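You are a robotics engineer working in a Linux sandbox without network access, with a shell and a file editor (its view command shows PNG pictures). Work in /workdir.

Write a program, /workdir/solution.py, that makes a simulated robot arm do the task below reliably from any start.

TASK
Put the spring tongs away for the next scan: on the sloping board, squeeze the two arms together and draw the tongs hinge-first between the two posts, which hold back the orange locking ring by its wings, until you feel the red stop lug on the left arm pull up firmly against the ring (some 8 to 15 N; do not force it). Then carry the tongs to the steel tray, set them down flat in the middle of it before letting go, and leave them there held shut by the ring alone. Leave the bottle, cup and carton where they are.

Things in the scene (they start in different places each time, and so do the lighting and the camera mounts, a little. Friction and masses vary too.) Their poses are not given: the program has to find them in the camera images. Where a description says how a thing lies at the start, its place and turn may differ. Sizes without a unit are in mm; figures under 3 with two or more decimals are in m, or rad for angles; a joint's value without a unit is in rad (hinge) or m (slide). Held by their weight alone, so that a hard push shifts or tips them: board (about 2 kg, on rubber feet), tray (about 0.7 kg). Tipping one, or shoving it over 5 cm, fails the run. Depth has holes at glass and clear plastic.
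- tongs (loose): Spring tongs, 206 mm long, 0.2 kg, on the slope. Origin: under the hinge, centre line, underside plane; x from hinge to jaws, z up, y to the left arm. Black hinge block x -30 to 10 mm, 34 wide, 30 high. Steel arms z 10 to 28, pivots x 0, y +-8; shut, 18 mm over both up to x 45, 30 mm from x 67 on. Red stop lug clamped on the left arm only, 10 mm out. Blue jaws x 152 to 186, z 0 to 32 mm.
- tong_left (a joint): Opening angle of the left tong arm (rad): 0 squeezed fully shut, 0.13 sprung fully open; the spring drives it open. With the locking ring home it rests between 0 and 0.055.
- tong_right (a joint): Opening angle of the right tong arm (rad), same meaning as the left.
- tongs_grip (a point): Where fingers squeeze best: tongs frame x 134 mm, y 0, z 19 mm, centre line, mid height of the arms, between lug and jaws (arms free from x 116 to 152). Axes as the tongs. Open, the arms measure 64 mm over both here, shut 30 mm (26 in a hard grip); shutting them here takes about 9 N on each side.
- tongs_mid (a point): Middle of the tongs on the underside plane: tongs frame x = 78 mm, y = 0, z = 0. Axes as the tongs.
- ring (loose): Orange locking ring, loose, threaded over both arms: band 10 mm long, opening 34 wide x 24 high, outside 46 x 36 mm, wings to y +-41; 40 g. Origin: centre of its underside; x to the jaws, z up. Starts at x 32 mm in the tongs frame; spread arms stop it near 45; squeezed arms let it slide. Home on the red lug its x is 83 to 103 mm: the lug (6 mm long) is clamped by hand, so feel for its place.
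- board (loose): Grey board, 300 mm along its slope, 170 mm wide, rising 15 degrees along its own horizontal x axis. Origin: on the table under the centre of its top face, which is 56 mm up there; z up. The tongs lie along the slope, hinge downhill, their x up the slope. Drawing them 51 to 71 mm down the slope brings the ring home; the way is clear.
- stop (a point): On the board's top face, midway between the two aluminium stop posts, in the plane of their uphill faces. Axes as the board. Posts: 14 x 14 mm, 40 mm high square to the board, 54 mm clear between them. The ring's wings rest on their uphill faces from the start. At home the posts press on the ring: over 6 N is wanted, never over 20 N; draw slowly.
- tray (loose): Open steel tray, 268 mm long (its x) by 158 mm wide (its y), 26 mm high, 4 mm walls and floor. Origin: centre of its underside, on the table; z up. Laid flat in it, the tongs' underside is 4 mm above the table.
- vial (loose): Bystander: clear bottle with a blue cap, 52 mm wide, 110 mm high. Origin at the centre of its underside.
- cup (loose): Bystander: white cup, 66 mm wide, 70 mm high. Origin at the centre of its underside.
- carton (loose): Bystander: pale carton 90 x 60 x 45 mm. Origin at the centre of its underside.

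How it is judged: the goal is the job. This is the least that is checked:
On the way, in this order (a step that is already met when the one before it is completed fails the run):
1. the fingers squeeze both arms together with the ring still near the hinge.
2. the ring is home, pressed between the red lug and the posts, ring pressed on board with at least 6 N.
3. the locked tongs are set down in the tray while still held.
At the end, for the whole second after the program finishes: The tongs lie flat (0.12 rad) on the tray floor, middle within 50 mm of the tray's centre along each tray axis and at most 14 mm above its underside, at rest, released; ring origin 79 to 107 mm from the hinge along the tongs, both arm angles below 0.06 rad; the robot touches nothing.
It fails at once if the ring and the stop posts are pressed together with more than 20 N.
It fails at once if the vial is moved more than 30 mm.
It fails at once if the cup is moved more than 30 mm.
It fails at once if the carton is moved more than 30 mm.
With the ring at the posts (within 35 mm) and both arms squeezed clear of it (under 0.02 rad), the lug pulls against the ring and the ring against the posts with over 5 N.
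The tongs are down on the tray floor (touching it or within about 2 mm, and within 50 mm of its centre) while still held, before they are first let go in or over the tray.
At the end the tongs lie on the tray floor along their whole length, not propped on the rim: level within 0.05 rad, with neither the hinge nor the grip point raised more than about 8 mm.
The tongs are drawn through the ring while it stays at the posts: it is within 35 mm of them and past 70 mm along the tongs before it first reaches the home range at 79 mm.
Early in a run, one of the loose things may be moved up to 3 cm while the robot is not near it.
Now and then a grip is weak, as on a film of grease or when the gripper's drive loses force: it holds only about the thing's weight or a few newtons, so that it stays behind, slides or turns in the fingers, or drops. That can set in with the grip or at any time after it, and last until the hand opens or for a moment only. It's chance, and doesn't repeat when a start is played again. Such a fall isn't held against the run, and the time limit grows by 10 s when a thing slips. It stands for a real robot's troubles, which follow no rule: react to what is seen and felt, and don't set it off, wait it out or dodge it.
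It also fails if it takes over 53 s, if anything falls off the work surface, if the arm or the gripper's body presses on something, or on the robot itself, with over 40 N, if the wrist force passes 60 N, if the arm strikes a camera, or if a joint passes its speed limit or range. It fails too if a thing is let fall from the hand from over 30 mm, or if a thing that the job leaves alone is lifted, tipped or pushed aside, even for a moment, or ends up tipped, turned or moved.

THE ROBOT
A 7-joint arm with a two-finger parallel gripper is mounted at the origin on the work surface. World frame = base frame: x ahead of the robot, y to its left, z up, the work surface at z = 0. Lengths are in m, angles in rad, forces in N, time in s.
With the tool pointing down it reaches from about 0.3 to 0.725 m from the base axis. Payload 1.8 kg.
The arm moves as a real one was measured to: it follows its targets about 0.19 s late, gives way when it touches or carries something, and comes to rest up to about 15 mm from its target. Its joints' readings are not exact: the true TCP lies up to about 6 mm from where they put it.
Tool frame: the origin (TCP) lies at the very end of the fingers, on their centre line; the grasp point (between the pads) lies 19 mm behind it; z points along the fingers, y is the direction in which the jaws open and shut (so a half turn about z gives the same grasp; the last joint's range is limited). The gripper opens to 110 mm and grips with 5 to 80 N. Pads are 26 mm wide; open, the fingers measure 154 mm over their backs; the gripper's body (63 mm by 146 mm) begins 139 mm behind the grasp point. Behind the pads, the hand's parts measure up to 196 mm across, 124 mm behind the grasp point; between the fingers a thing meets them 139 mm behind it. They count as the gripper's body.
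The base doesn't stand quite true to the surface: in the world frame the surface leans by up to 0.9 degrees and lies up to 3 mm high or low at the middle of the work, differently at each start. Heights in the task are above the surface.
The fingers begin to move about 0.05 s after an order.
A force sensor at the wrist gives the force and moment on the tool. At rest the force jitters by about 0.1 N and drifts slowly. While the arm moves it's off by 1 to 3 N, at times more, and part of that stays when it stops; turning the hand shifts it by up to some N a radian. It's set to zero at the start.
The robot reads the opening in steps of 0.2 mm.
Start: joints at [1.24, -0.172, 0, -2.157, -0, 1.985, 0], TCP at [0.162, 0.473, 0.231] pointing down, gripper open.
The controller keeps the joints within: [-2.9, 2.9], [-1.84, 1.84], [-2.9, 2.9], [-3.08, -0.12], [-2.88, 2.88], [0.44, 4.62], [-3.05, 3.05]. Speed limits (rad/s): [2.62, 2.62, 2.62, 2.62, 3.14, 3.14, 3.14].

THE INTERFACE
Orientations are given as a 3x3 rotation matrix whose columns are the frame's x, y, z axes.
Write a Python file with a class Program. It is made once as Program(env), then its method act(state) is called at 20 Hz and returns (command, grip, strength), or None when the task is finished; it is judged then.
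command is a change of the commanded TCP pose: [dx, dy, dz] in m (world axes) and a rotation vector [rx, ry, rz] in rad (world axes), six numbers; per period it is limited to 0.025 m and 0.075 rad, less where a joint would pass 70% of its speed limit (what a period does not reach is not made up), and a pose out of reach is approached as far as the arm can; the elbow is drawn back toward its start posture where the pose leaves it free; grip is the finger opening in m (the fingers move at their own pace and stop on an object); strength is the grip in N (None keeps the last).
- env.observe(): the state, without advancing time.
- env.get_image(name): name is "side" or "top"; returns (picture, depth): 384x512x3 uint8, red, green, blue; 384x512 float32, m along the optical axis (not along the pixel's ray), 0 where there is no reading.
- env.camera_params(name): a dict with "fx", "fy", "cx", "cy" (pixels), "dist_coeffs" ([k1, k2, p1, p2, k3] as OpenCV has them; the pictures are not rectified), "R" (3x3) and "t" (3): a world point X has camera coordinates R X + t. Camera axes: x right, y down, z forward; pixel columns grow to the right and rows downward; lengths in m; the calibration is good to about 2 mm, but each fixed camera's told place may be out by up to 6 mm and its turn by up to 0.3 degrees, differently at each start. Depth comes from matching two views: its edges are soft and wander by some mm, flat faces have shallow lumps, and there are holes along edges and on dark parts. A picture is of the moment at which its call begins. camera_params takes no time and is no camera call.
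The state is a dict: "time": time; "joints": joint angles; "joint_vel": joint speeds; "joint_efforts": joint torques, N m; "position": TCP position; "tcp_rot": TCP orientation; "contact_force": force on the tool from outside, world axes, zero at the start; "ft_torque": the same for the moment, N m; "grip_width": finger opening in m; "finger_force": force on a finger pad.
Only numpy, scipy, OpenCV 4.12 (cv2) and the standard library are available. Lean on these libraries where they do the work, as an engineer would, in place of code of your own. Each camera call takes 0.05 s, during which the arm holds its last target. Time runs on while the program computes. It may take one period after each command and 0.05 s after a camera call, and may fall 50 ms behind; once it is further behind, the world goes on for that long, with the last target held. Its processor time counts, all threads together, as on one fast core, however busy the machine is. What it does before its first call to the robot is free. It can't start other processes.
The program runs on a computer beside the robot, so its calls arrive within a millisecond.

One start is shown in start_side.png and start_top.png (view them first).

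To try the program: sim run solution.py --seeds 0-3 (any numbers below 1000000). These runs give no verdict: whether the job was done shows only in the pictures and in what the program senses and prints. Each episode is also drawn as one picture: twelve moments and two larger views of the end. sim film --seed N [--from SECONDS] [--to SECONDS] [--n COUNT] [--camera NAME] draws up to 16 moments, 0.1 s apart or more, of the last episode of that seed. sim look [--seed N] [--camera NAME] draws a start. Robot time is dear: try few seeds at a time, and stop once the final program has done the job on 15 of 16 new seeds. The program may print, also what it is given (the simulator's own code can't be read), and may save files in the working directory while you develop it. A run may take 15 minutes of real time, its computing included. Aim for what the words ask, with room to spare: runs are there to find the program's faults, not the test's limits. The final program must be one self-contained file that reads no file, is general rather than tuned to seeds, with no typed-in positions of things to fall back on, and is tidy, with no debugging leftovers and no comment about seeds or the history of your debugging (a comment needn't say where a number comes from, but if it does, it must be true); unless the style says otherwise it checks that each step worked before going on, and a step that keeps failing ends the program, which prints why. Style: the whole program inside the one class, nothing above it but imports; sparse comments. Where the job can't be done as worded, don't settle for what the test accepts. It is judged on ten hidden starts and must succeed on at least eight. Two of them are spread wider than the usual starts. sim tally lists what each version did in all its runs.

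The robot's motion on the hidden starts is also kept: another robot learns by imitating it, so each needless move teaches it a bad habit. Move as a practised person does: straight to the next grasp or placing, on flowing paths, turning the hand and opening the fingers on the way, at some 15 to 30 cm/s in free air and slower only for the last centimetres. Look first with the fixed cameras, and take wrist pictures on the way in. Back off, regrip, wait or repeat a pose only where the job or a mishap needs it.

View /workdir/start_side.png

View /workdir/start_top.png

```bash
cd /workdir; ls -la; sim --help; sim run --help; sim film --help; sim look --help; nproc; python3 -c "import cv2,scipy,numpy;print(cv2.__version__,scipy.__version__,numpy.__version__)"; python3 -c "import matplotlib"
```

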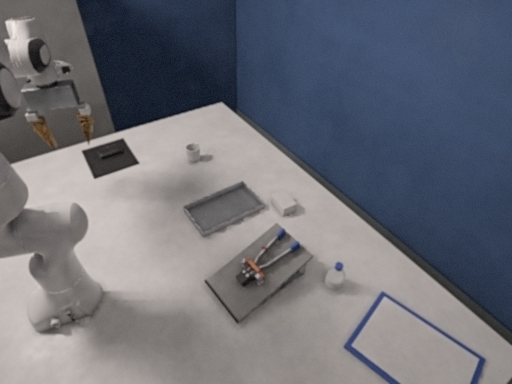

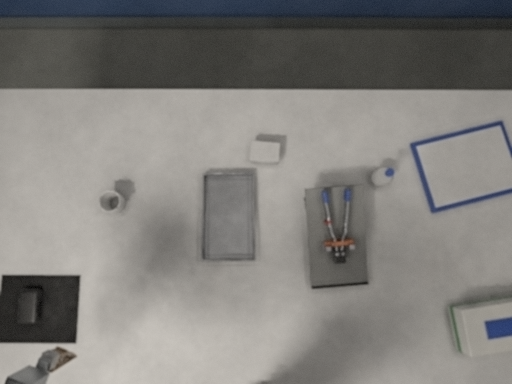

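```text
total 464
drwxr-xr-x  3 agent agent   4096 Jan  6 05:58 .
drwxr-xr-x 23 root  root    4096 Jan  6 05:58 ..
drwxr-xr-x  2 agent agent   4096 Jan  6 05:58 pics
-rw-r--r--  1 agent agent 244617 Jan  1  1970 start_side.png
-rw-r--r--  1 agent agent 215657 Jan  1  1970 start_top.png
usage: sim [-h] {run,look,film,tally} ...

positional arguments:
  {run,look,film,tally}

options:
  -h, --help            show this help message and exit
usage: sim run [-h] [--seeds SEEDS] [--film] program

positional arguments:
  program

options:
  -h, --help     show this help message and exit
  --seeds SEEDS
  --film
usage: sim film [-h] [--seed SEED] [--from START] [--to STOP] [--n N]
                [--camera CAMERA]

options:
  -h, --help       show this help message and exit
  --seed SEED
  --from START
  --to STOP
  --n N
  --camera CAMERA
usage: sim look [-h] [--seed SEED] [--camera CAMERA]

options:
  -h, --help       show this help message and exit
  --seed SEED
  --camera CAMERA
4
4.12.0 1.16.1 2.3.5
Traceback (most recent call last):
  File "<string>", line 1, in <module>
    import matplotlib
ModuleNotFoundError: No module named 'matplotlib'
```

```bash
cd /workdir; mkdir -p data; cat > cap.py <<'E'
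import numpy as np, pickle, os, time
class Program:
    def __init__(s, env):
        s.env=env
    def act(s, st):
        d={'st':st}
        for n in ('top','side'):
            d[n]=[s.env.get_image(n) for _ in range(3)]
            d[n+'_p']=s.env.camera_params(n)
        f='/workdir/data/c%d.pkl'%int(time.time()*1000)
        pickle.dump(d,open(f,'wb'))
        print(f); print(st); print(d['top_p'],d['side_p'])
        return None
E
time sim run cap.py --seeds 0-0; ls data pics
```

```text
seed 0: ran (1.6 s)
  peaks (forces smoothed over 0.04 s; joint_speed as a share of its limit): {'wrist_N': 0.03, 'joint_speed': 0.0}
  printed:
    /workdir/data/c1799215162160.pkl
    {'time': 0.0, 'joints': array([ 1.23998772e+00, -1.72494762e-01,  2.37840085e-05, -2.15980060e+00,
           -2.64324092e-07,  1.98518723e+00,  2.30566908e-05]), 'joint_vel': array([-0.00081624, -0.00064098, -0.00035365, -0.00025977,  0.00038931,
            0.00134677,  0.00015268]), 'joint_efforts': array([ -0.09319596, -27.3033446 ,  -0.26077615,  25.41921857,
             0.73046017,   2.71087691,   0.06219604]), 'position': array([0.16201879, 0.47180295, 0.23007673]), 'tcp_rot': array([[ 3.24806720e-01,  9.45780168e-01, -6.84003948e-04],
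           [ 9.45778043e-01, -3.24807441e-01, -2.00515799e-03],
           [-2.11860823e-03,  4.37287619e-06, -9.99997756e-01]]), 'contact_force': array([0., 0., 0.]), 'ft_torque': array([-0.00351853, -0.00227591, -0.00529242]), 'finger_force': 0.0, 'grip_width': 0.1105}
    {'fx': 394.3232129186919, 'fy': 394.3232129186919, 'cx': 254.4121534229768, 'cy': 188.4422230736088, 'dist_coeffs': array([-0.00664541,  0.        ,  0.        ,  0.        ,  0.        ]), 'R': array([[-0.00732237, -0.99995241, -0.00644703],
           [-0.98945656,  0.00817779, -0.14459891],
           [ 0.14464475,  0.00532025, -0.98946935]]), 't': array([0.00307328, 0.6318983 , 1.1376571 ])} {'fx': 326.4181308650053, 'fy': 326.4181308650053, 'cx': 252.38677558540604, 'cy': 193.49036874544606, 'dist_coeffs': array([-0.03648686,  0.        ,  0.        ,  0.        ,  0.        ]), 'R': array([[ 8.40136024e-01, -5.42375376e-01,  6.42522723e-04],
           [-3.71100205e-01, -5.75695003e-01, -7.28601332e-01],
           [ 3.95545318e-01,  6.11885786e-01, -6.84937724e-01]]), 't': array([-0.52737167,  0.2944238 ,  0.95451794])}
1 run
data:
c1799215162160.pkl

pics:

real	0m27.277s
user	0m0.111s
sys	0m0.027s
```

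```bash
cd /workdir; time sim run cap.py --seeds 1-11 | grep -E "seed|pkl"; ls data pics; sim tally
```

```text
seed 1: ran (1.6 s)
    /workdir/data/c1799215200957.pkl
seed 2: ran (1.6 s)
    /workdir/data/c1799215210973.pkl
seed 3: ran (1.6 s)
    /workdir/data/c1799215213313.pkl
seed 4: ran (1.6 s)
    /workdir/data/c1799215207992.pkl
seed 5: ran (1.6 s)
    /workdir/data/c1799215254363.pkl
seed 6: ran (1.6 s)
    /workdir/data/c1799215249311.pkl
seed 7: ran (1.6 s)
    /workdir/data/c1799215255160.pkl
seed 8: ran (1.6 s)
    /workdir/data/c1799215263350.pkl
seed 9: ran (1.6 s)
    /workdir/data/c1799215282600.pkl
seed 10: ran (1.6 s)
    /workdir/data/c1799215284017.pkl
seed 11: ran (1.6 s)
    /workdir/data/c1799215285624.pkl
data:
c1799215162160.pkl
c1799215200957.pkl
c1799215207992.pkl
c1799215210973.pkl
c1799215213313.pkl
c1799215249311.pkl
c1799215254363.pkl
c1799215255160.pkl
c1799215263350.pkl
c1799215282600.pkl
c1799215284017.pkl
c1799215285624.pkl

pics:
version 1, cap.py: 12 runs, on seeds 0-11; peak wrist force 0 N, highest fall 0 mm, largest shift of a thing to be left alone 0 mm
The program as it stands hasn't run.

real	2m3.026s
user	0m0.095s
sys	0m0.024s
```

```bash
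cd /workdir/data; i=0; for f in 162160 200957 210973 213313 207992 254363 249311 255160 263350 282600 284017 285624; do mv c1799215$f.pkl s$i.pkl; i=$((i+1)); done; cd ..; cat > v.py <<'E'
import pickle,cv2,numpy as np
D=[pickle.load(open(f'data/s{i}.pkl','rb')) for i in range(12)]
for n in('top','side'):
    im=[d[n][0][0][...,::-1] for d in D]
    cv2.imwrite(f'm_{n}.png',np.vstack([np.hstack(im[i*3:i*3+3]) for i in range(4)]))
for d in D[:3]:
  for n in('top','side'):
    p=d[n+'_p'];print(n,-p['R'].T@p['t'])
E
python3 v.py
```

View /workdir/m_top.png

View /workdir/m_side.png

```text
top [ 0.46070229 -0.00814702  1.21706845]
side [ 0.17476957 -0.70059106  0.86864177]
top [0.45824537 0.01360394 1.23747443]
side [ 0.18515845 -0.67825502  0.89205434]
top [0.45103737 0.01663387 1.23993145]
side [ 0.16800503 -0.68445488  0.89896331]
```

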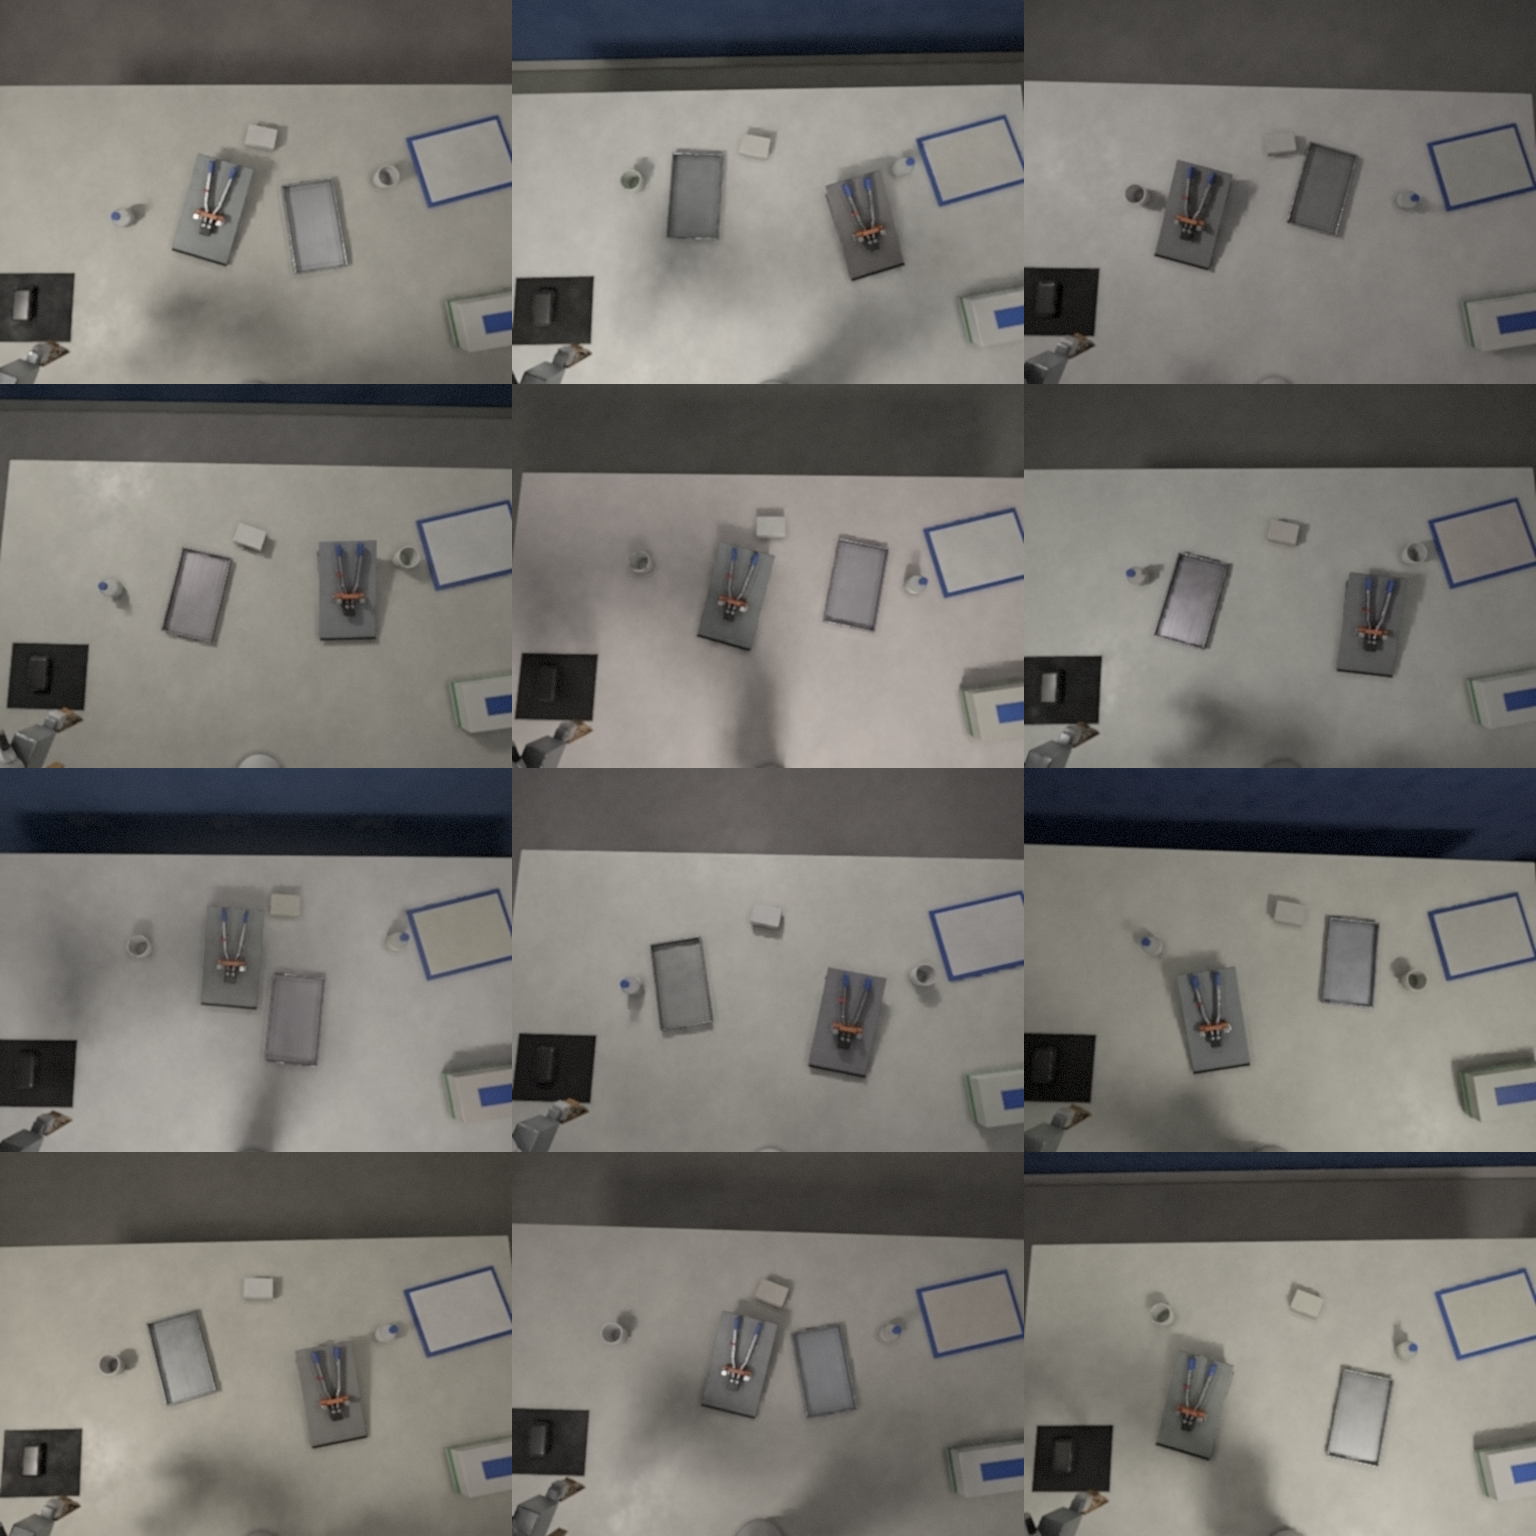

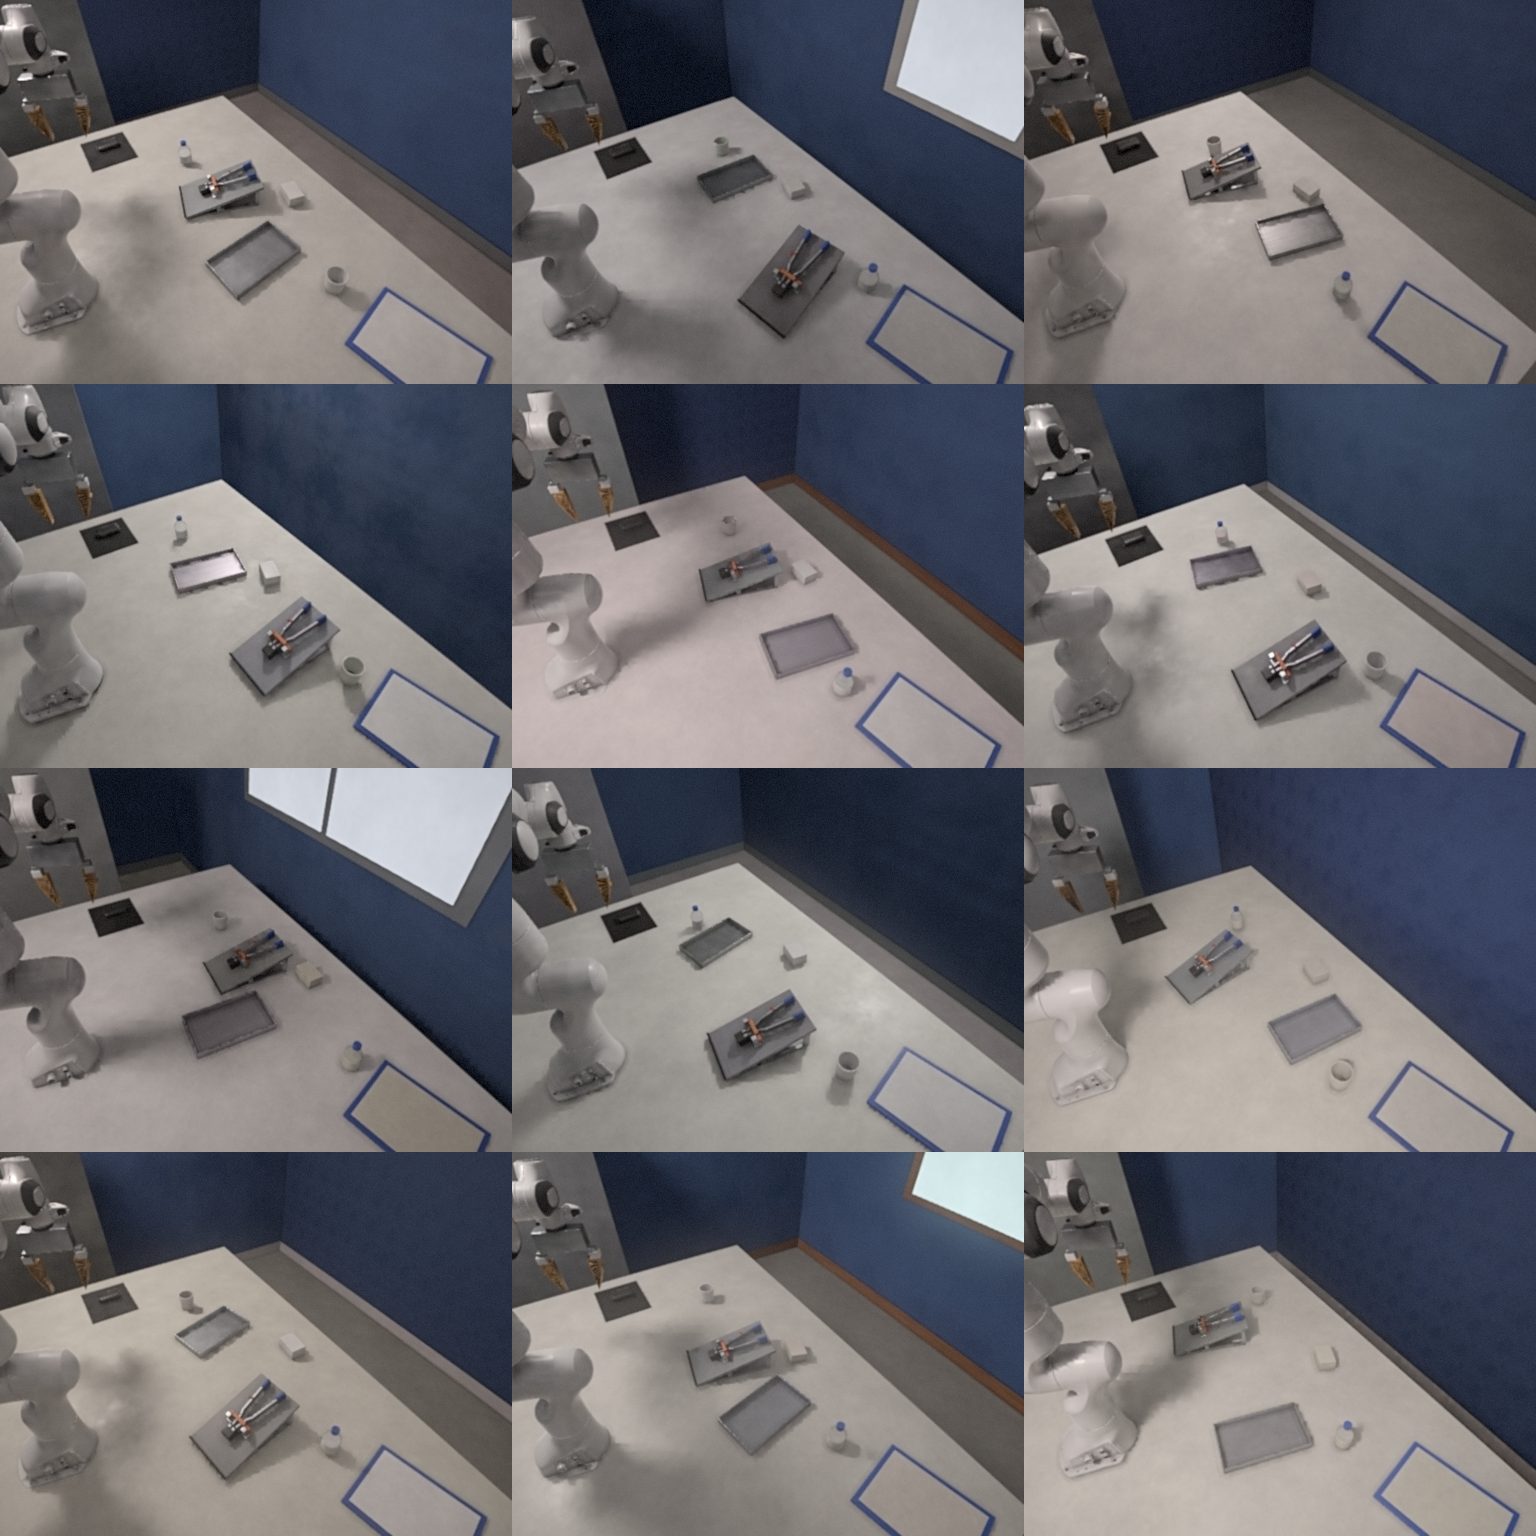

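```bash
cd /workdir; cat > v2.py <<'E'
import pickle,cv2,numpy as np
D=[pickle.load(open(f'data/s{i}.pkl','rb')) for i in range(12)]
def cloud(p,dep):
    K=np.array([[p['fx'],0,p['cx']],[0,p['fy'],p['cy']],[0,0,1]])
    u,v=np.meshgrid(np.arange(512),np.arange(384))
    n=cv2.undistortPoints(np.stack([u,v],-1).reshape(-1,1,2).astype(np.float32),K,p['dist_coeffs']).reshape(384,512,2)
    X=np.dstack([n,np.ones((384,512))])*dep[...,None]
    return (X-p['t'])@p['R']
if __name__=='__main__':
  rows=[]
  for i in (0,1,6):
    d=D[i];r=[]
    for n in('top','side'):
        im,dep=d[n][0]
        X=cloud(d[n+'_p'],dep)
        m=(dep>0)&(abs(X[...,2])<.015)&(X[...,0]>.25)&(X[...,0]<.85)&(abs(X[...,1])<.5)
        A=np.c_[X[m][:,:2],np.ones(m.sum())];c=np.linalg.lstsq(A,X[m][:,2],rcond=None)[0]
        print(i,n,c,np.std(A@c-X[m][:,2]), np.std((dep-d[n][1][1])[m&(d[n][1][1]>0)]))
        h=X[...,2]-X[...,0]*c[0]-X[...,1]*c[1]-c[2]
        v=cv2.applyColorMap(np.clip((h+.01)/.12*255,0,255).astype(np.uint8),cv2.COLORMAP_TURBO);v[dep==0]=0
        sl=(slice(110,310),slice(130,430)) if n=='top' else (slice(140,340),slice(120,420))
        r.append(cv2.resize(v[sl],None,fx=2.7,fy=2.7,interpolation=cv2.INTER_NEAREST))
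    rows.append(np.hstack(r))
  cv2.imwrite('o.png',np.vstack(rows))
  rows=[]
  for i,(a,b,c,e) in ((0,(212,205,220,185)),(1,(353,222,280,275)),(6,(232,188,250,190))):
    d=D[i]
    rows.append(np.hstack([cv2.resize(d[n][0][0][y-55:y+55,x-55:x+55,::-1],None,fx=5,fy=5,interpolation=cv2.INTER_CUBIC) for n,x,y in(('top',a,b),('side',c,e))]))
  cv2.imwrite('o2.png',np.vstack(rows))
E
python3 v2.py
```

View /workdir/o.png

View /workdir/o2.png

```text
0 top [-0.0007293   0.00865413  0.00452679] 0.002998749217576911 0.0035259395
0 side [-0.00402763  0.01103814  0.00303136] 0.0029770885688112244 0.0033114888
1 top [-0.01240215  0.00487204  0.00231466] 0.0036697890710768715 0.0036633546
1 side [-0.01220982  0.00037052  0.00312847] 0.003400959692503963 0.0035193744
6 top [-0.01039897 -0.00225226  0.0092555 ] 0.0030046575066454235 0.0035662393
6 side [-0.00711113  0.00232776  0.01090534] 0.0024142077469083588 0.0031933794
```

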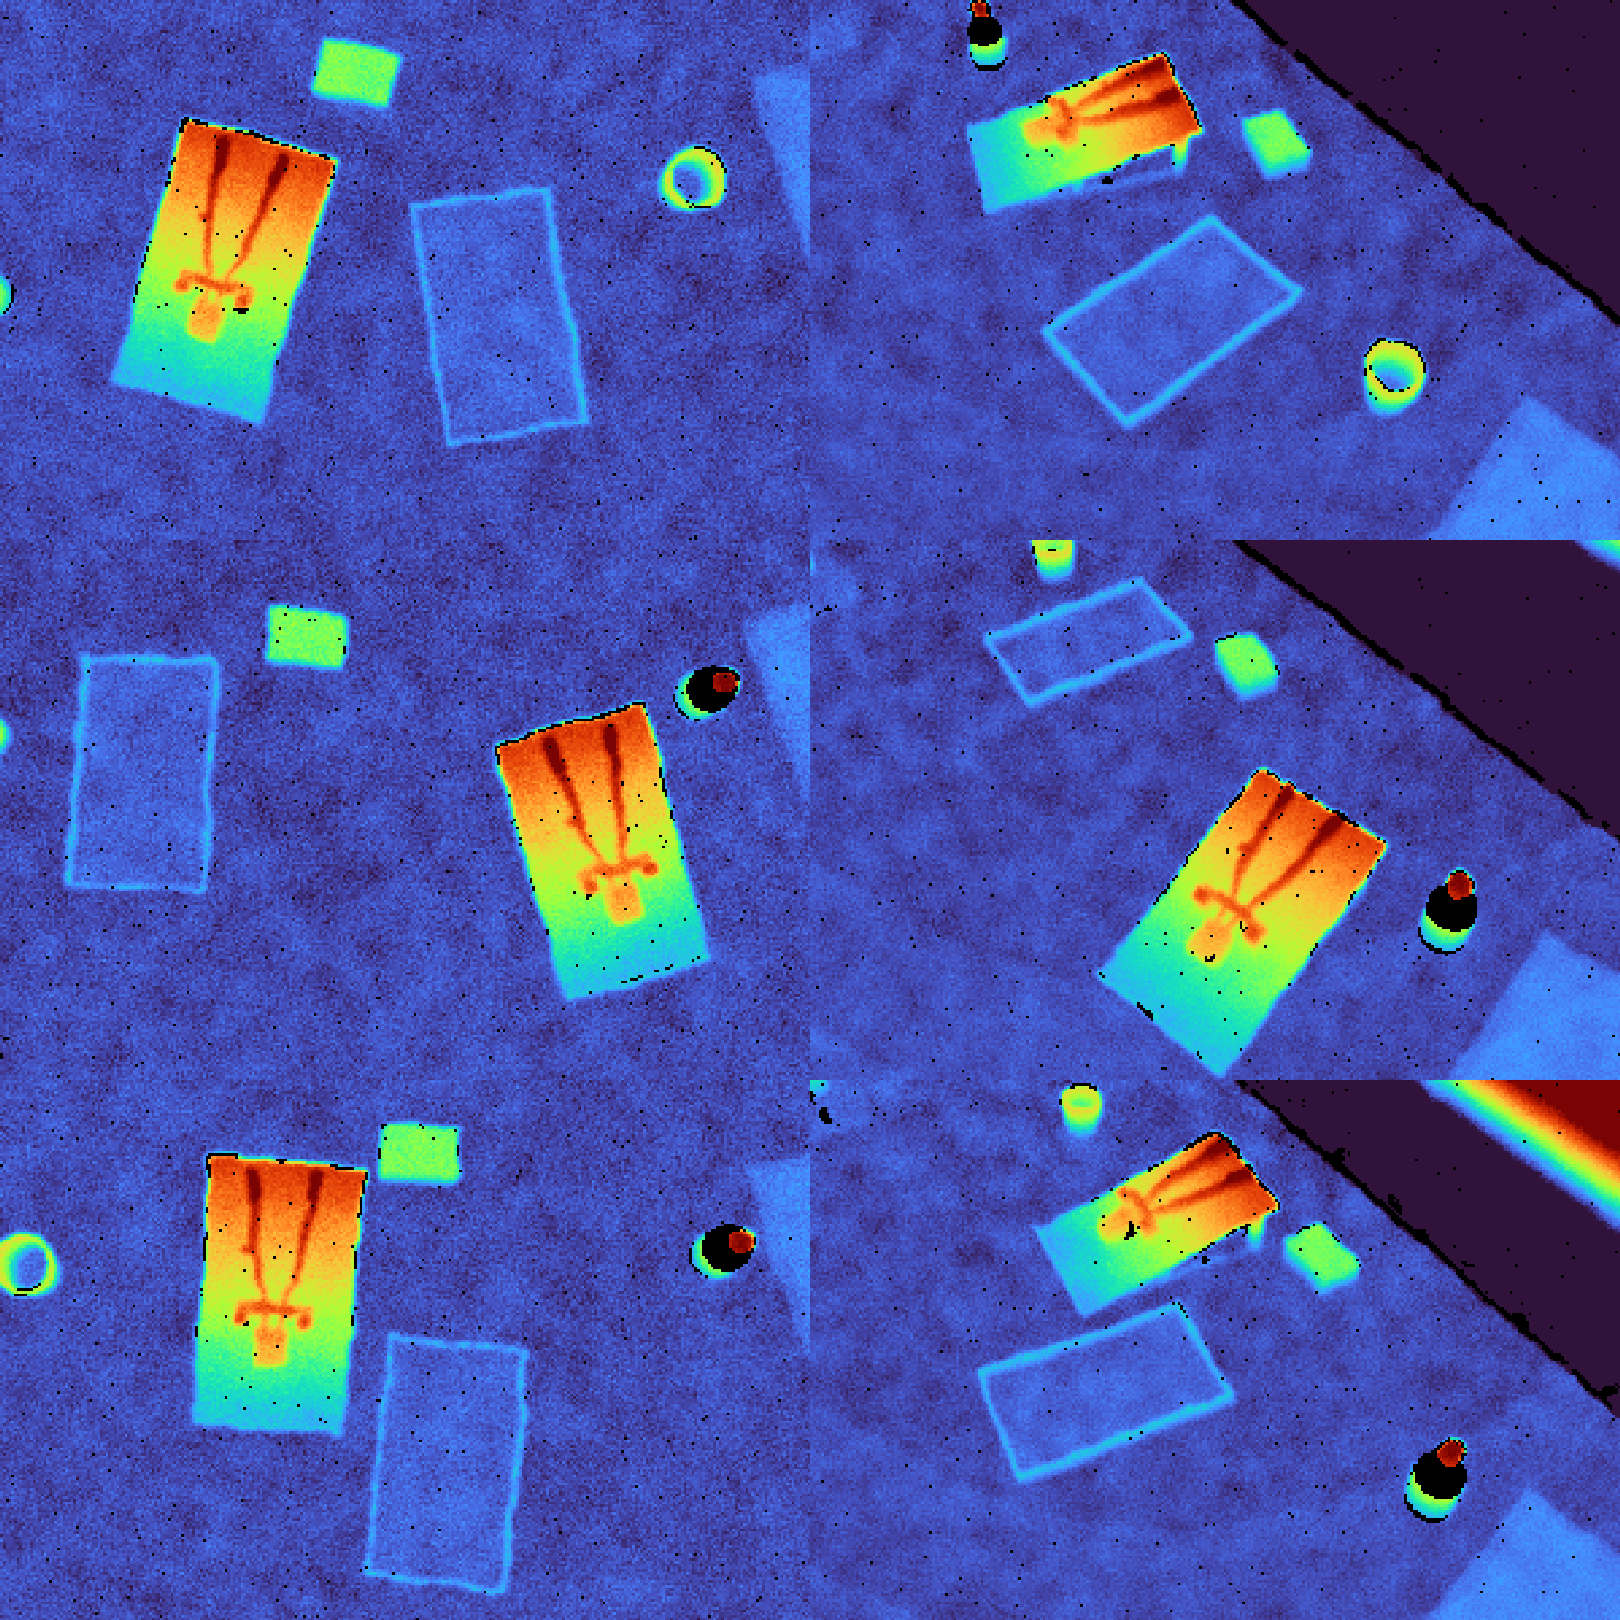

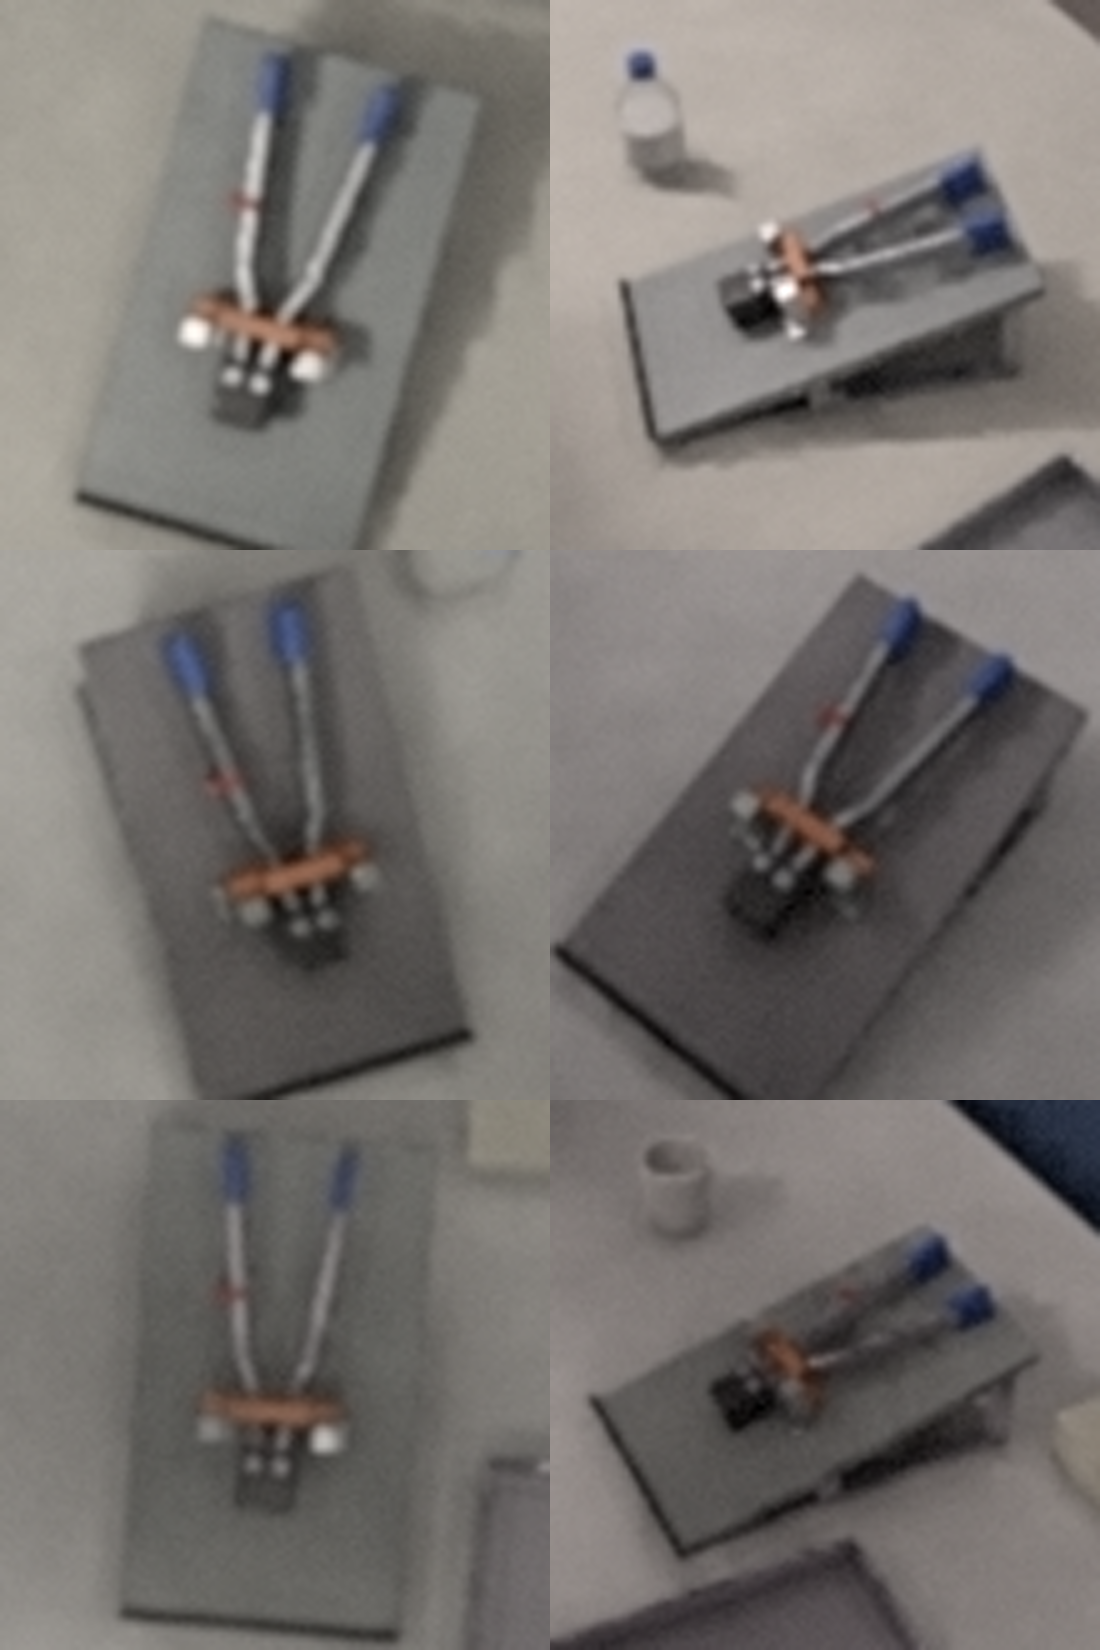

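```bash
cd /workdir; cat > v3.py <<'E'
import pickle,cv2,numpy as np
D=[pickle.load(open(f'data/s{i}.pkl','rb')) for i in range(12)]
from v2 import cloud
tiles=[]
for i,d in enumerate(D):
  for n in('top','side'):
    im,dep=d[n][0]
    X=cloud(d[n+'_p'],dep)
    ws=(dep>0)&(X[...,0]>.25)&(X[...,0]<.9)&(abs(X[...,1])<.5)&(X[...,2]<.16)
    f=im.astype(np.float32)
    t=np.median(f[ws&(abs(X[...,2])<.015)],0)
    f=f*(t.mean()/t)
    s=f.sum(2)+30
    o=(f[...,0]-f[...,2])/s; b=-o; r=(f[...,0]-2*f[...,1]+f[...,2])/s
    b=(f[...,2]-(f[...,0]+f[...,1])/2)/s
    oo=cv2.blur(o*ws,(5,5));y,x=np.unravel_index(oo.argmax(),oo.shape)
    sl=(slice(y-60,y+20),slice(x-40,x+40)) if n=='top' else (slice(y-60,y+20),slice(x-20,x+60))
    print(i,n,t,o[sl].max().round(2),b[sl].max().round(2),r[sl].max().round(2))
    v=np.dstack([b[sl]*4,o[sl]*4,r[sl]*5])
    tiles.append(cv2.resize(np.clip(v*255,0,255).astype(np.uint8),None,fx=3.3,fy=3.3,interpolation=cv2.INTER_NEAREST))
cv2.imwrite('o.png',np.vstack([np.hstack(tiles[k*6:k*6+6]) for k in range(4)]))
E
python3 v3.py
```

View /workdir/o.png

```text
0 top [151. 147. 139.] 0.24 0.15 0.1
0 side [162. 154. 147.] 0.19 0.25 0.16
1 top [160. 157. 151.] 0.27 0.17 0.11
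1 side [134. 130. 128.] 0.24 0.24 0.15
2 top [132. 128. 125.] 0.29 0.18 0.12
2 side [160. 151. 147.] 0.2 0.24 0.18
3 top [145. 142. 133.] 0.23 0.17 0.12
3 side [167. 162. 156.] 0.26 0.2 0.14
4 top [155. 148. 143.] 0.19 0.15 0.1
4 side [174. 162. 161.] 0.14 0.17 0.1
5 top [136. 135. 128.] 0.26 0.18 0.14
5 side [169. 163. 158.] 0.23 0.3 0.21
6 top [144. 141. 136.] 0.15 0.11 0.08
6 side [147. 139. 137.] 0.21 0.25 0.16
7 top [149. 146. 139.] 0.21 0.19 0.14
7 side [171. 168. 162.] 0.22 0.16 0.12
8 top [142. 140. 130.] 0.27 0.17 0.12
8 side [178. 171. 162.] 0.12 0.15 0.11
9 top [151. 146. 135.] 0.32 0.16 0.11
9 side [164. 156. 147.] 0.15 0.13 0.1
10 top [128. 124. 118.] 0.16 0.13 0.08
10 side [151. 145. 139.] 0.13 0.1 0.08
11 top [165. 161. 150.] 0.23 0.18 0.11
11 side [178. 170. 163.] 0.13 0.17 0.11
```

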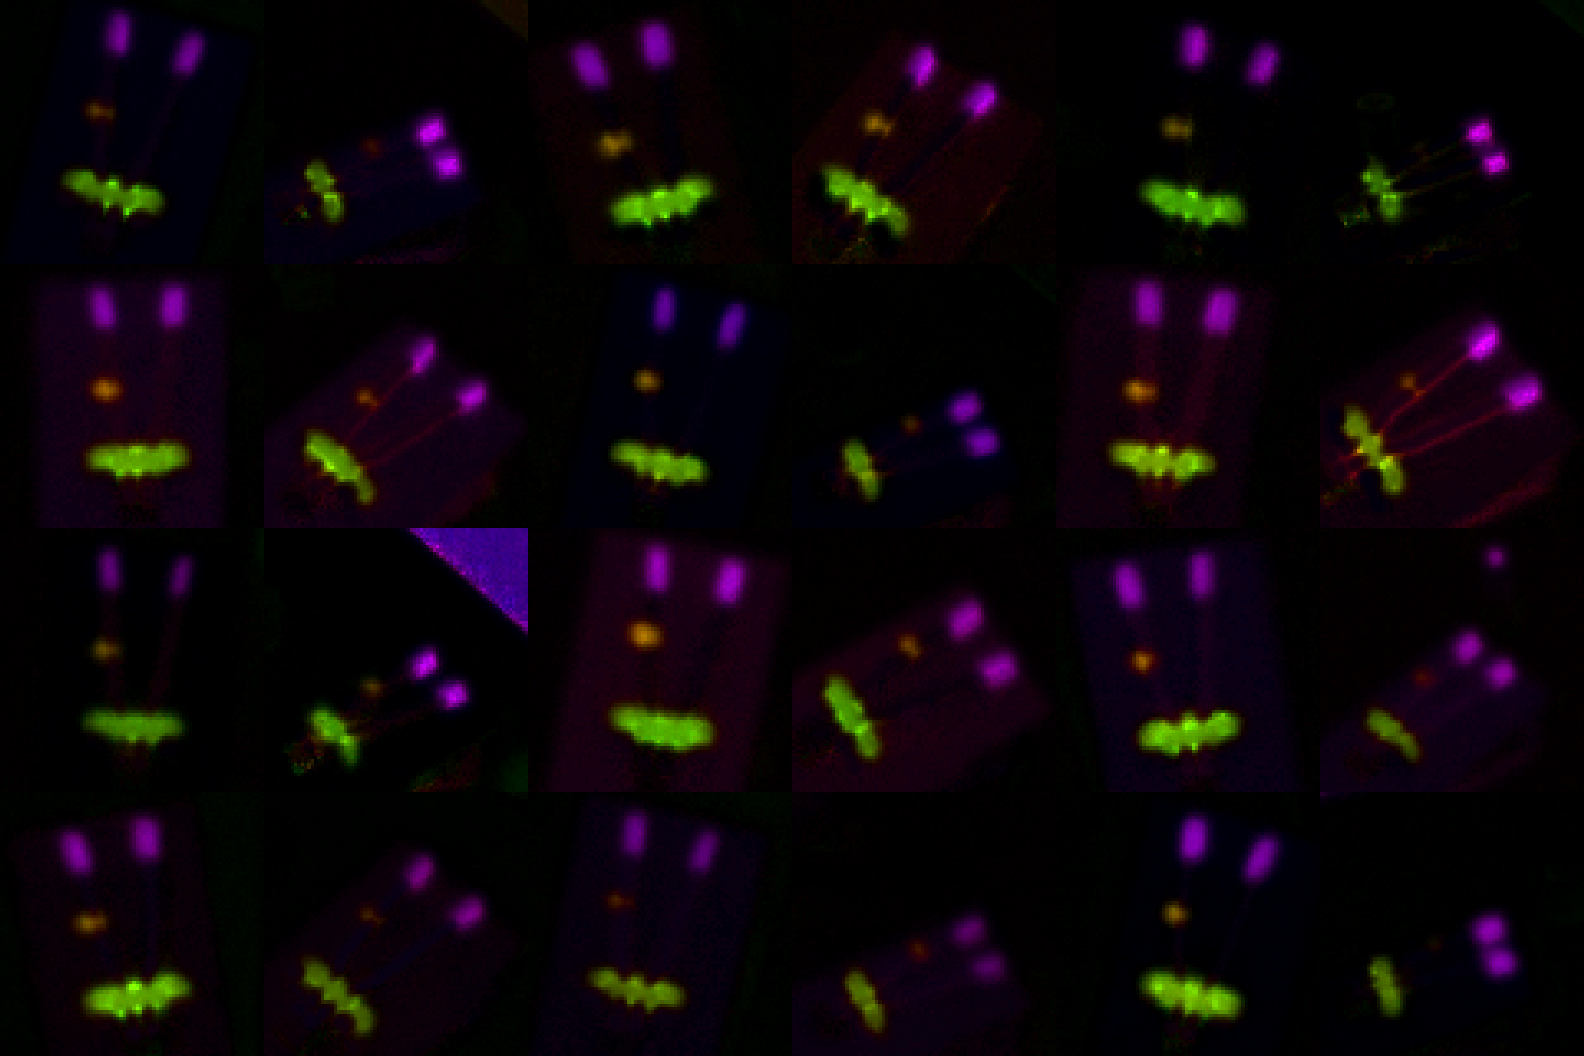

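```bash
cd /workdir; cat > per.py <<'E'
import cv2, numpy as np
from types import SimpleNamespace as NS
from scipy.optimize import least_squares
def unit(v): return v/np.linalg.norm(v)
class P:
    def setup(s,params):
        s.cams={}
        px=np.dstack(np.meshgrid(np.arange(512),np.arange(384))).astype(np.float32)
        for n,p in params.items():
            K=np.array([[p['fx'],0,p['cx']],[0,p['fy'],p['cy']],[0,0,1]])
            xy=cv2.undistortPoints(px.reshape(-1,1,2),K,p['dist_coeffs']).reshape(384,512,2)
            s.cams[n]=NS(rays=(np.dstack([xy,np.ones((384,512))])@p['R']).astype(np.float32),eye=-p['R'].T@p['t'],f=p['fx'],table=None,K=K,p=p)
    def plane(s,P,tols):
        A=np.c_[P[:,:2],np.ones(len(P))].astype(float);k=np.ones(len(P),bool)
        for t in tols:
            c=np.linalg.solve(A[k].T@A[k],A[k].T@P[k,2]);k=abs(A@c-P[:,2])<t
        return c
    def view(s,n,im,dep):
        c=s.cams[n]
        X=c.rays*dep[...,None]+c.eye.astype(np.float32)
        ws=(dep>0)&(X[...,0]>.2)&(X[...,0]<.92)&(abs(X[...,1])<.55)&(X[...,2]>-.03)
        if c.table is None:
            m=ws&(abs(X[...,2])<.02)
            c.table=s.plane(X[m][::5],(.008,.006,.005,.005)); w=np.median(im[m][::5],0); c.gain=(150/w).astype(np.float32)
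        h=X[...,2]-X[...,0]*c.table[0]-X[...,1]*c.table[1]-c.table[2]
        f=im*c.gain
        return NS(cam=c,X=X,h=h,ws=ws,dep=dep,warm=f[...,0]-f[...,2],lum=f.sum(2)+30,f=f)
    def blobs(s,v,sign):
        w=sign*v.warm
        ok=cv2.morphologyEx((v.ws&(v.h<.16)).astype(np.uint8),cv2.MORPH_CLOSE,np.ones((3,3)))>0
        n,lab,st,_=cv2.connectedComponentsWithStats(((w/v.lum>.06)&(w>12)&ok).astype(np.uint8))
        out=[]
        for i in range(1,n):
            x,y,a,b,N=st[i]
            if N<4 or N>600: continue
            sl=np.s_[y:y+b,x:x+a];m=lab[sl]==i
            ww=w[sl][m];pk=np.percentile(ww,90);ww=np.clip(ww-.35*pk,0,.4*pk)
            d=v.dep[sl][m][ww>0];d=d[d>0]
            if len(d)<3: continue
            ray=ww@v.cam.rays[sl][m]/ww.sum();z=np.percentile(d,30)
            out.append(NS(ray=ray,p=v.cam.eye+ray*z,area=(ww>0).sum()*(z/v.cam.f)**2*1e6,pk=pk))
        return sorted(out,key=lambda b:-b.area)
    def tongs(s,v):
        ring=s.blobs(v,1);r=ring[0]
        J=[b for b in s.blobs(v,-1) if .11<np.linalg.norm(b.p-r.p)<.165 and b.area>150][:2]
        j=(J[0].p+J[1].p)/2
        x=unit(j-r.p);y=unit(np.cross([0,0,1],x));R=np.c_[x,y,np.cross(x,y)]
        L=(v.X[v.ws]-r.p)@R
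        m=(L[:,0]>-.12)&(L[:,0]<.14)&(abs(L[:,1])<.07)&(abs(L[:,2]+.03)<.02)
        c=s.plane(v.X[v.ws][m],(.008,.006,.005,.004,.004))
        n=unit(np.array([-c[0],-c[1],1]));d=c[2]*n[2]
        hit=lambda b,z:v.cam.eye+b.ray*(d+z-n@v.cam.eye)/(n@b.ray)-n*z
        jj=[hit(b,.018) for b in J];rr=hit(r,.024)
        j=(jj[0]+jj[1])/2;x=unit(j-rr);y=np.cross(n,x)
        lug=[(hit(b,.022)-j)@x+.168 for b in ring[1:] if np.linalg.norm(b.p-r.p)<.1]
        dj=jj[0]-jj[1];dj*=np.sign(dj@y)
        return NS(j=j,r=rr,x=x,n=n,yaw=np.degrees(np.arctan2(x[1],x[0])),nyaw=np.degrees(np.arctan2(c[1],c[0])),tilt=np.degrees(np.arccos(n[2])),jyaw=np.degrees(np.arctan2(-dj[0],dj[1])),sep=np.linalg.norm(dj),L=np.linalg.norm(j-rr),lug=lug,ar=[r.area]+[b.area for b in J],hh=[n@b.p-d for b in [r]+J])
if __name__=='__main__':
    import pickle,time
    np.set_printoptions(precision=1,suppress=True,linewidth=200)
    for i in range(12):
        d=pickle.load(open(f'data/s{i}.pkl','rb'));p=P();p.setup({n:d[n+'_p'] for n in('top','side')})
        T=[]
        for n in('top','side'):
            t0=time.time();v=p.view(n,*d[n][0]);t=p.tongs(v);T.append(t)
            print(i,n[:3],t.j*1e3,np.array([t.yaw,t.nyaw,t.jyaw,t.tilt,t.sep*1e3,t.L*1e3]),np.array(t.lug)*1e3,np.array(t.ar).round(),np.array(t.hh)*1e3,round(time.time()-t0,3))
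        print('     diff',(T[0].j-T[1].j)*1e3,(T[0].r-T[1].r)*1e3)
E
OMP_NUM_THREADS=1 python3 per.py
```

```text
0 top [682.1  90.5  93.1] [-15.7 -14.1 -16.8  14.7  63.2 135.1] [] [1526.  691.  685.] [28.  25.8 26.6] 0.144
Traceback (most recent call last):
  File "/workdir/per.py", line 65, in <module>
    t0=time.time();v=p.view(n,*d[n][0]);t=p.tongs(v);T.append(t)
                                          ~~~~~~~^^^
  File "/workdir/per.py", line 46, in tongs
    j=(J[0].p+J[1].p)/2
              ~^^^
IndexError: list index out of range
```

```bash
cd /workdir; cat > t.py <<'E'
from per import *
import pickle
np.set_printoptions(precision=3,suppress=True,linewidth=200)
d=pickle.load(open(f'data/s0.pkl','rb'));p=P();p.setup({n:d[n+'_p'] for n in('top','side')})
v=p.view('side',*d['side'][0])
for s in(1,-1):
  for b in p.blobs(v,s): print(s,b.p,b.area,b.pk)
E
python3 t.py
```

```text
1 [0.539 0.114 0.09 ] 1051.1832351767225 43.80051
-1 [ 0.67  -0.523  0.02 ] 4276.283078525012 58.15069
-1 [0.664 0.077 0.119] 2377.948901084892 44.68151
-1 [0.538 0.382 0.114] 378.016387912794 37.882706
```

```bash
cd /workdir; sed -i 's/        j=(J\[0\].p+J\[1\].p)\/2/        J=(J*2)[:2];j=(J[0].p+J[1].p)\/2/; s/(w\/v.lum>.06)&(w>12)/(w\/v.lum>.05)\&(w>12)/' per.py; OMP_NUM_THREADS=1 python3 per.py
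```

```text
0 top [682.   90.8  93. ] [-15.5 -14.1 -16.8  14.7  63.4 134.9] [] [1584.  784.  749.] [28.  25.1 24.8] 0.125
0 sid [675.6  88.8  90.1] [-15.7  -8.9  -0.   14.6   0.  135.1] [] [1129. 2539. 2539.] [34.9 29.9 29.9] 0.071
     diff [6.4 2.  2.9] [6.6 1.6 2.5]
1 top [ 625.8 -250.    81.9] [ 14.3  18.4  16.4  14.3  62.5 136.2] [94.8] [1881.  860.  777.] [27.4 24.1 26.1] 0.086
1 sid [ 632.7 -256.6   83.8] [ 15.9  15.9  16.5  14.2  63.4 136. ] [94.3] [1400.  727.  723.] [31.7 25.6 28. ] 0.063
     diff [-6.8  6.6 -1.9] [-8.  10.1 -2.2]
2 top [664.6 227.2  93.9] [-13.7 -12.2 -14.1  15.   63.2 136.2] [93.4] [1830.  782.  727.] [26.5 25.2 28.2] 0.084
2 sid [661.3 227.3  94.1] [-13.3  -3.4  -0.   15.6   0.  134.3] [] [1435. 1937. 1937.] [30.4 28.2 28.2] 0.079
     diff [ 3.3 -0.1 -0.2] [1.5 1.3 0.2]
3 top [ 680.8 -249.8   88.6] [  2.3   2.7   3.3  15.9  62.5 136.3] [94.8] [1767. 1005.  956.] [27.1 24.1 24.1] 0.1
3 sid [ 680.9 -244.7   86.1] [  2.6   2.6   3.9  16.2  62.9 133.8] [] [1227.  762.  741.] [34.9 25.4 27.5] 0.076
     diff [-0.1 -5.2  2.5] [-2.7 -4.6  2.5]
4 top [675.5  83.4  83. ] [-14.2 -16.5 -14.   14.8  63.4 136.1] [101.8] [1713.  881.  865.] [28.7 20.7 23.3] 0.085
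4 sid [672.7  79.4  92.4] [-14.8  -9.9  -0.   14.8   0.  134.7] [] [1195. 2676. 2676.] [32.  28.2 28.2] 0.072
     diff [ 2.9  4.  -9.4] [ 1.3  2.9 -9.9]
5 top [ 578.1 -288.8   77.6] [ -8.7  -3.8  -7.1  15.   63.2 137.1] [89.7] [1732.  909.  875.] [29.4 23.1 23.3] 0.116
5 sid [ 580.6 -283.9   85.1] [ -5.4  -4.6  -6.9  14.8  62.4 135.7] [] [1233.  873.  797.] [34.8 26.9 29.3] 0.081
     diff [-2.5 -4.9 -7.6] [-2.9  2.9 -8.3]
6 top [748.9  55.9  90.7] [ -3.6  -4.   -4.7  14.5  63.5 135.9] [98.7] [1601.  552.  425.] [28.9 23.9 25.9] 0.09
6 sid [752.6  59.7  95.2] [ -4.8  -3.5  -3.2  15.3  62.3 134.2] [] [1457.  992.  972.] [32.  23.2 21.9] 0.084
     diff [-3.7 -3.8 -4.5] [-6.1 -6.4 -3. ]
7 top [ 556.6 -235.8   89.5] [ -9.3  -6.6  -8.8  15.8  62.4 135.7] [109.1] [1854.  876.  822.] [29.7 24.6 21.3] 0.09
7 sid [ 556.3 -227.1   87.2] [ -7.1  -5.5  -8.4  15.2  63.2 136.2] [109.2] [1381.  930.  855.] [34.4 26.7 26.7] 0.086
     diff [ 0.3 -8.7  2.3] [ 1.9 -3.9  1.1]
8 top [551.  197.9  89.8] [  9.5  10.9  10.1  14.6  63.4 134.7] [102.7] [1781.  945.  896.] [28.6 24.5 23.3] 0.114
8 sid [548.9 192.8  87. ] [  9.2  11.6  11.   14.6  60.5 133. ] [] [1088. 1225. 1172.] [31.7 19.6 22.1] 0.079
     diff [2.  5.1 2.7] [0.4 4.1 2.3]
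9 top [ 587.6 -198.5   89.8] [  8.8   6.8   9.7  14.4  63.  135.4] [104.7] [1883.  829.  803.] [28.2 24.6 23.9] 0.08
9 sid [ 580.1 -190.    84.8] [ 12.   10.    9.7  14.4  64.  135.4] [] [1205.  620.  615.] [32.7 28.8 29.2] 0.073
     diff [ 7.6 -8.5  5. ] [ 6.3 -1.1  4.9]
10 top [646.9  53.   88.7] [-10.3 -11.5 -12.8  14.2  63.4 134.4] [] [1406.  791.  758.] [28.5 26.  24.6] 0.116
10 sid [643.3  58.6  99.3] [-10.   -6.7 -11.   14.7  60.9 134. ] [] [1061.  774.  745.] [35.1 23.1 24.8] 0.084
     diff [  3.6  -5.6 -10.7] [ 3.1 -4.8 -9.7]
11 top [545.6 242.8  85.8] [-14.7 -16.3 -15.8  15.2  62.3 135.2] [100.6] [1994.  892.  877.] [28.3 24.  24.9] 0.08
11 sid [551.7 237.7  92.8] [-14.9  -8.8  -0.   16.1   0.  136. ] [] [1330. 2712. 2712.] [29.5 24.5 24.5] 0.111
     diff [-6.1  5.1 -7.1] [-6.1  4.6 -4.8]
```

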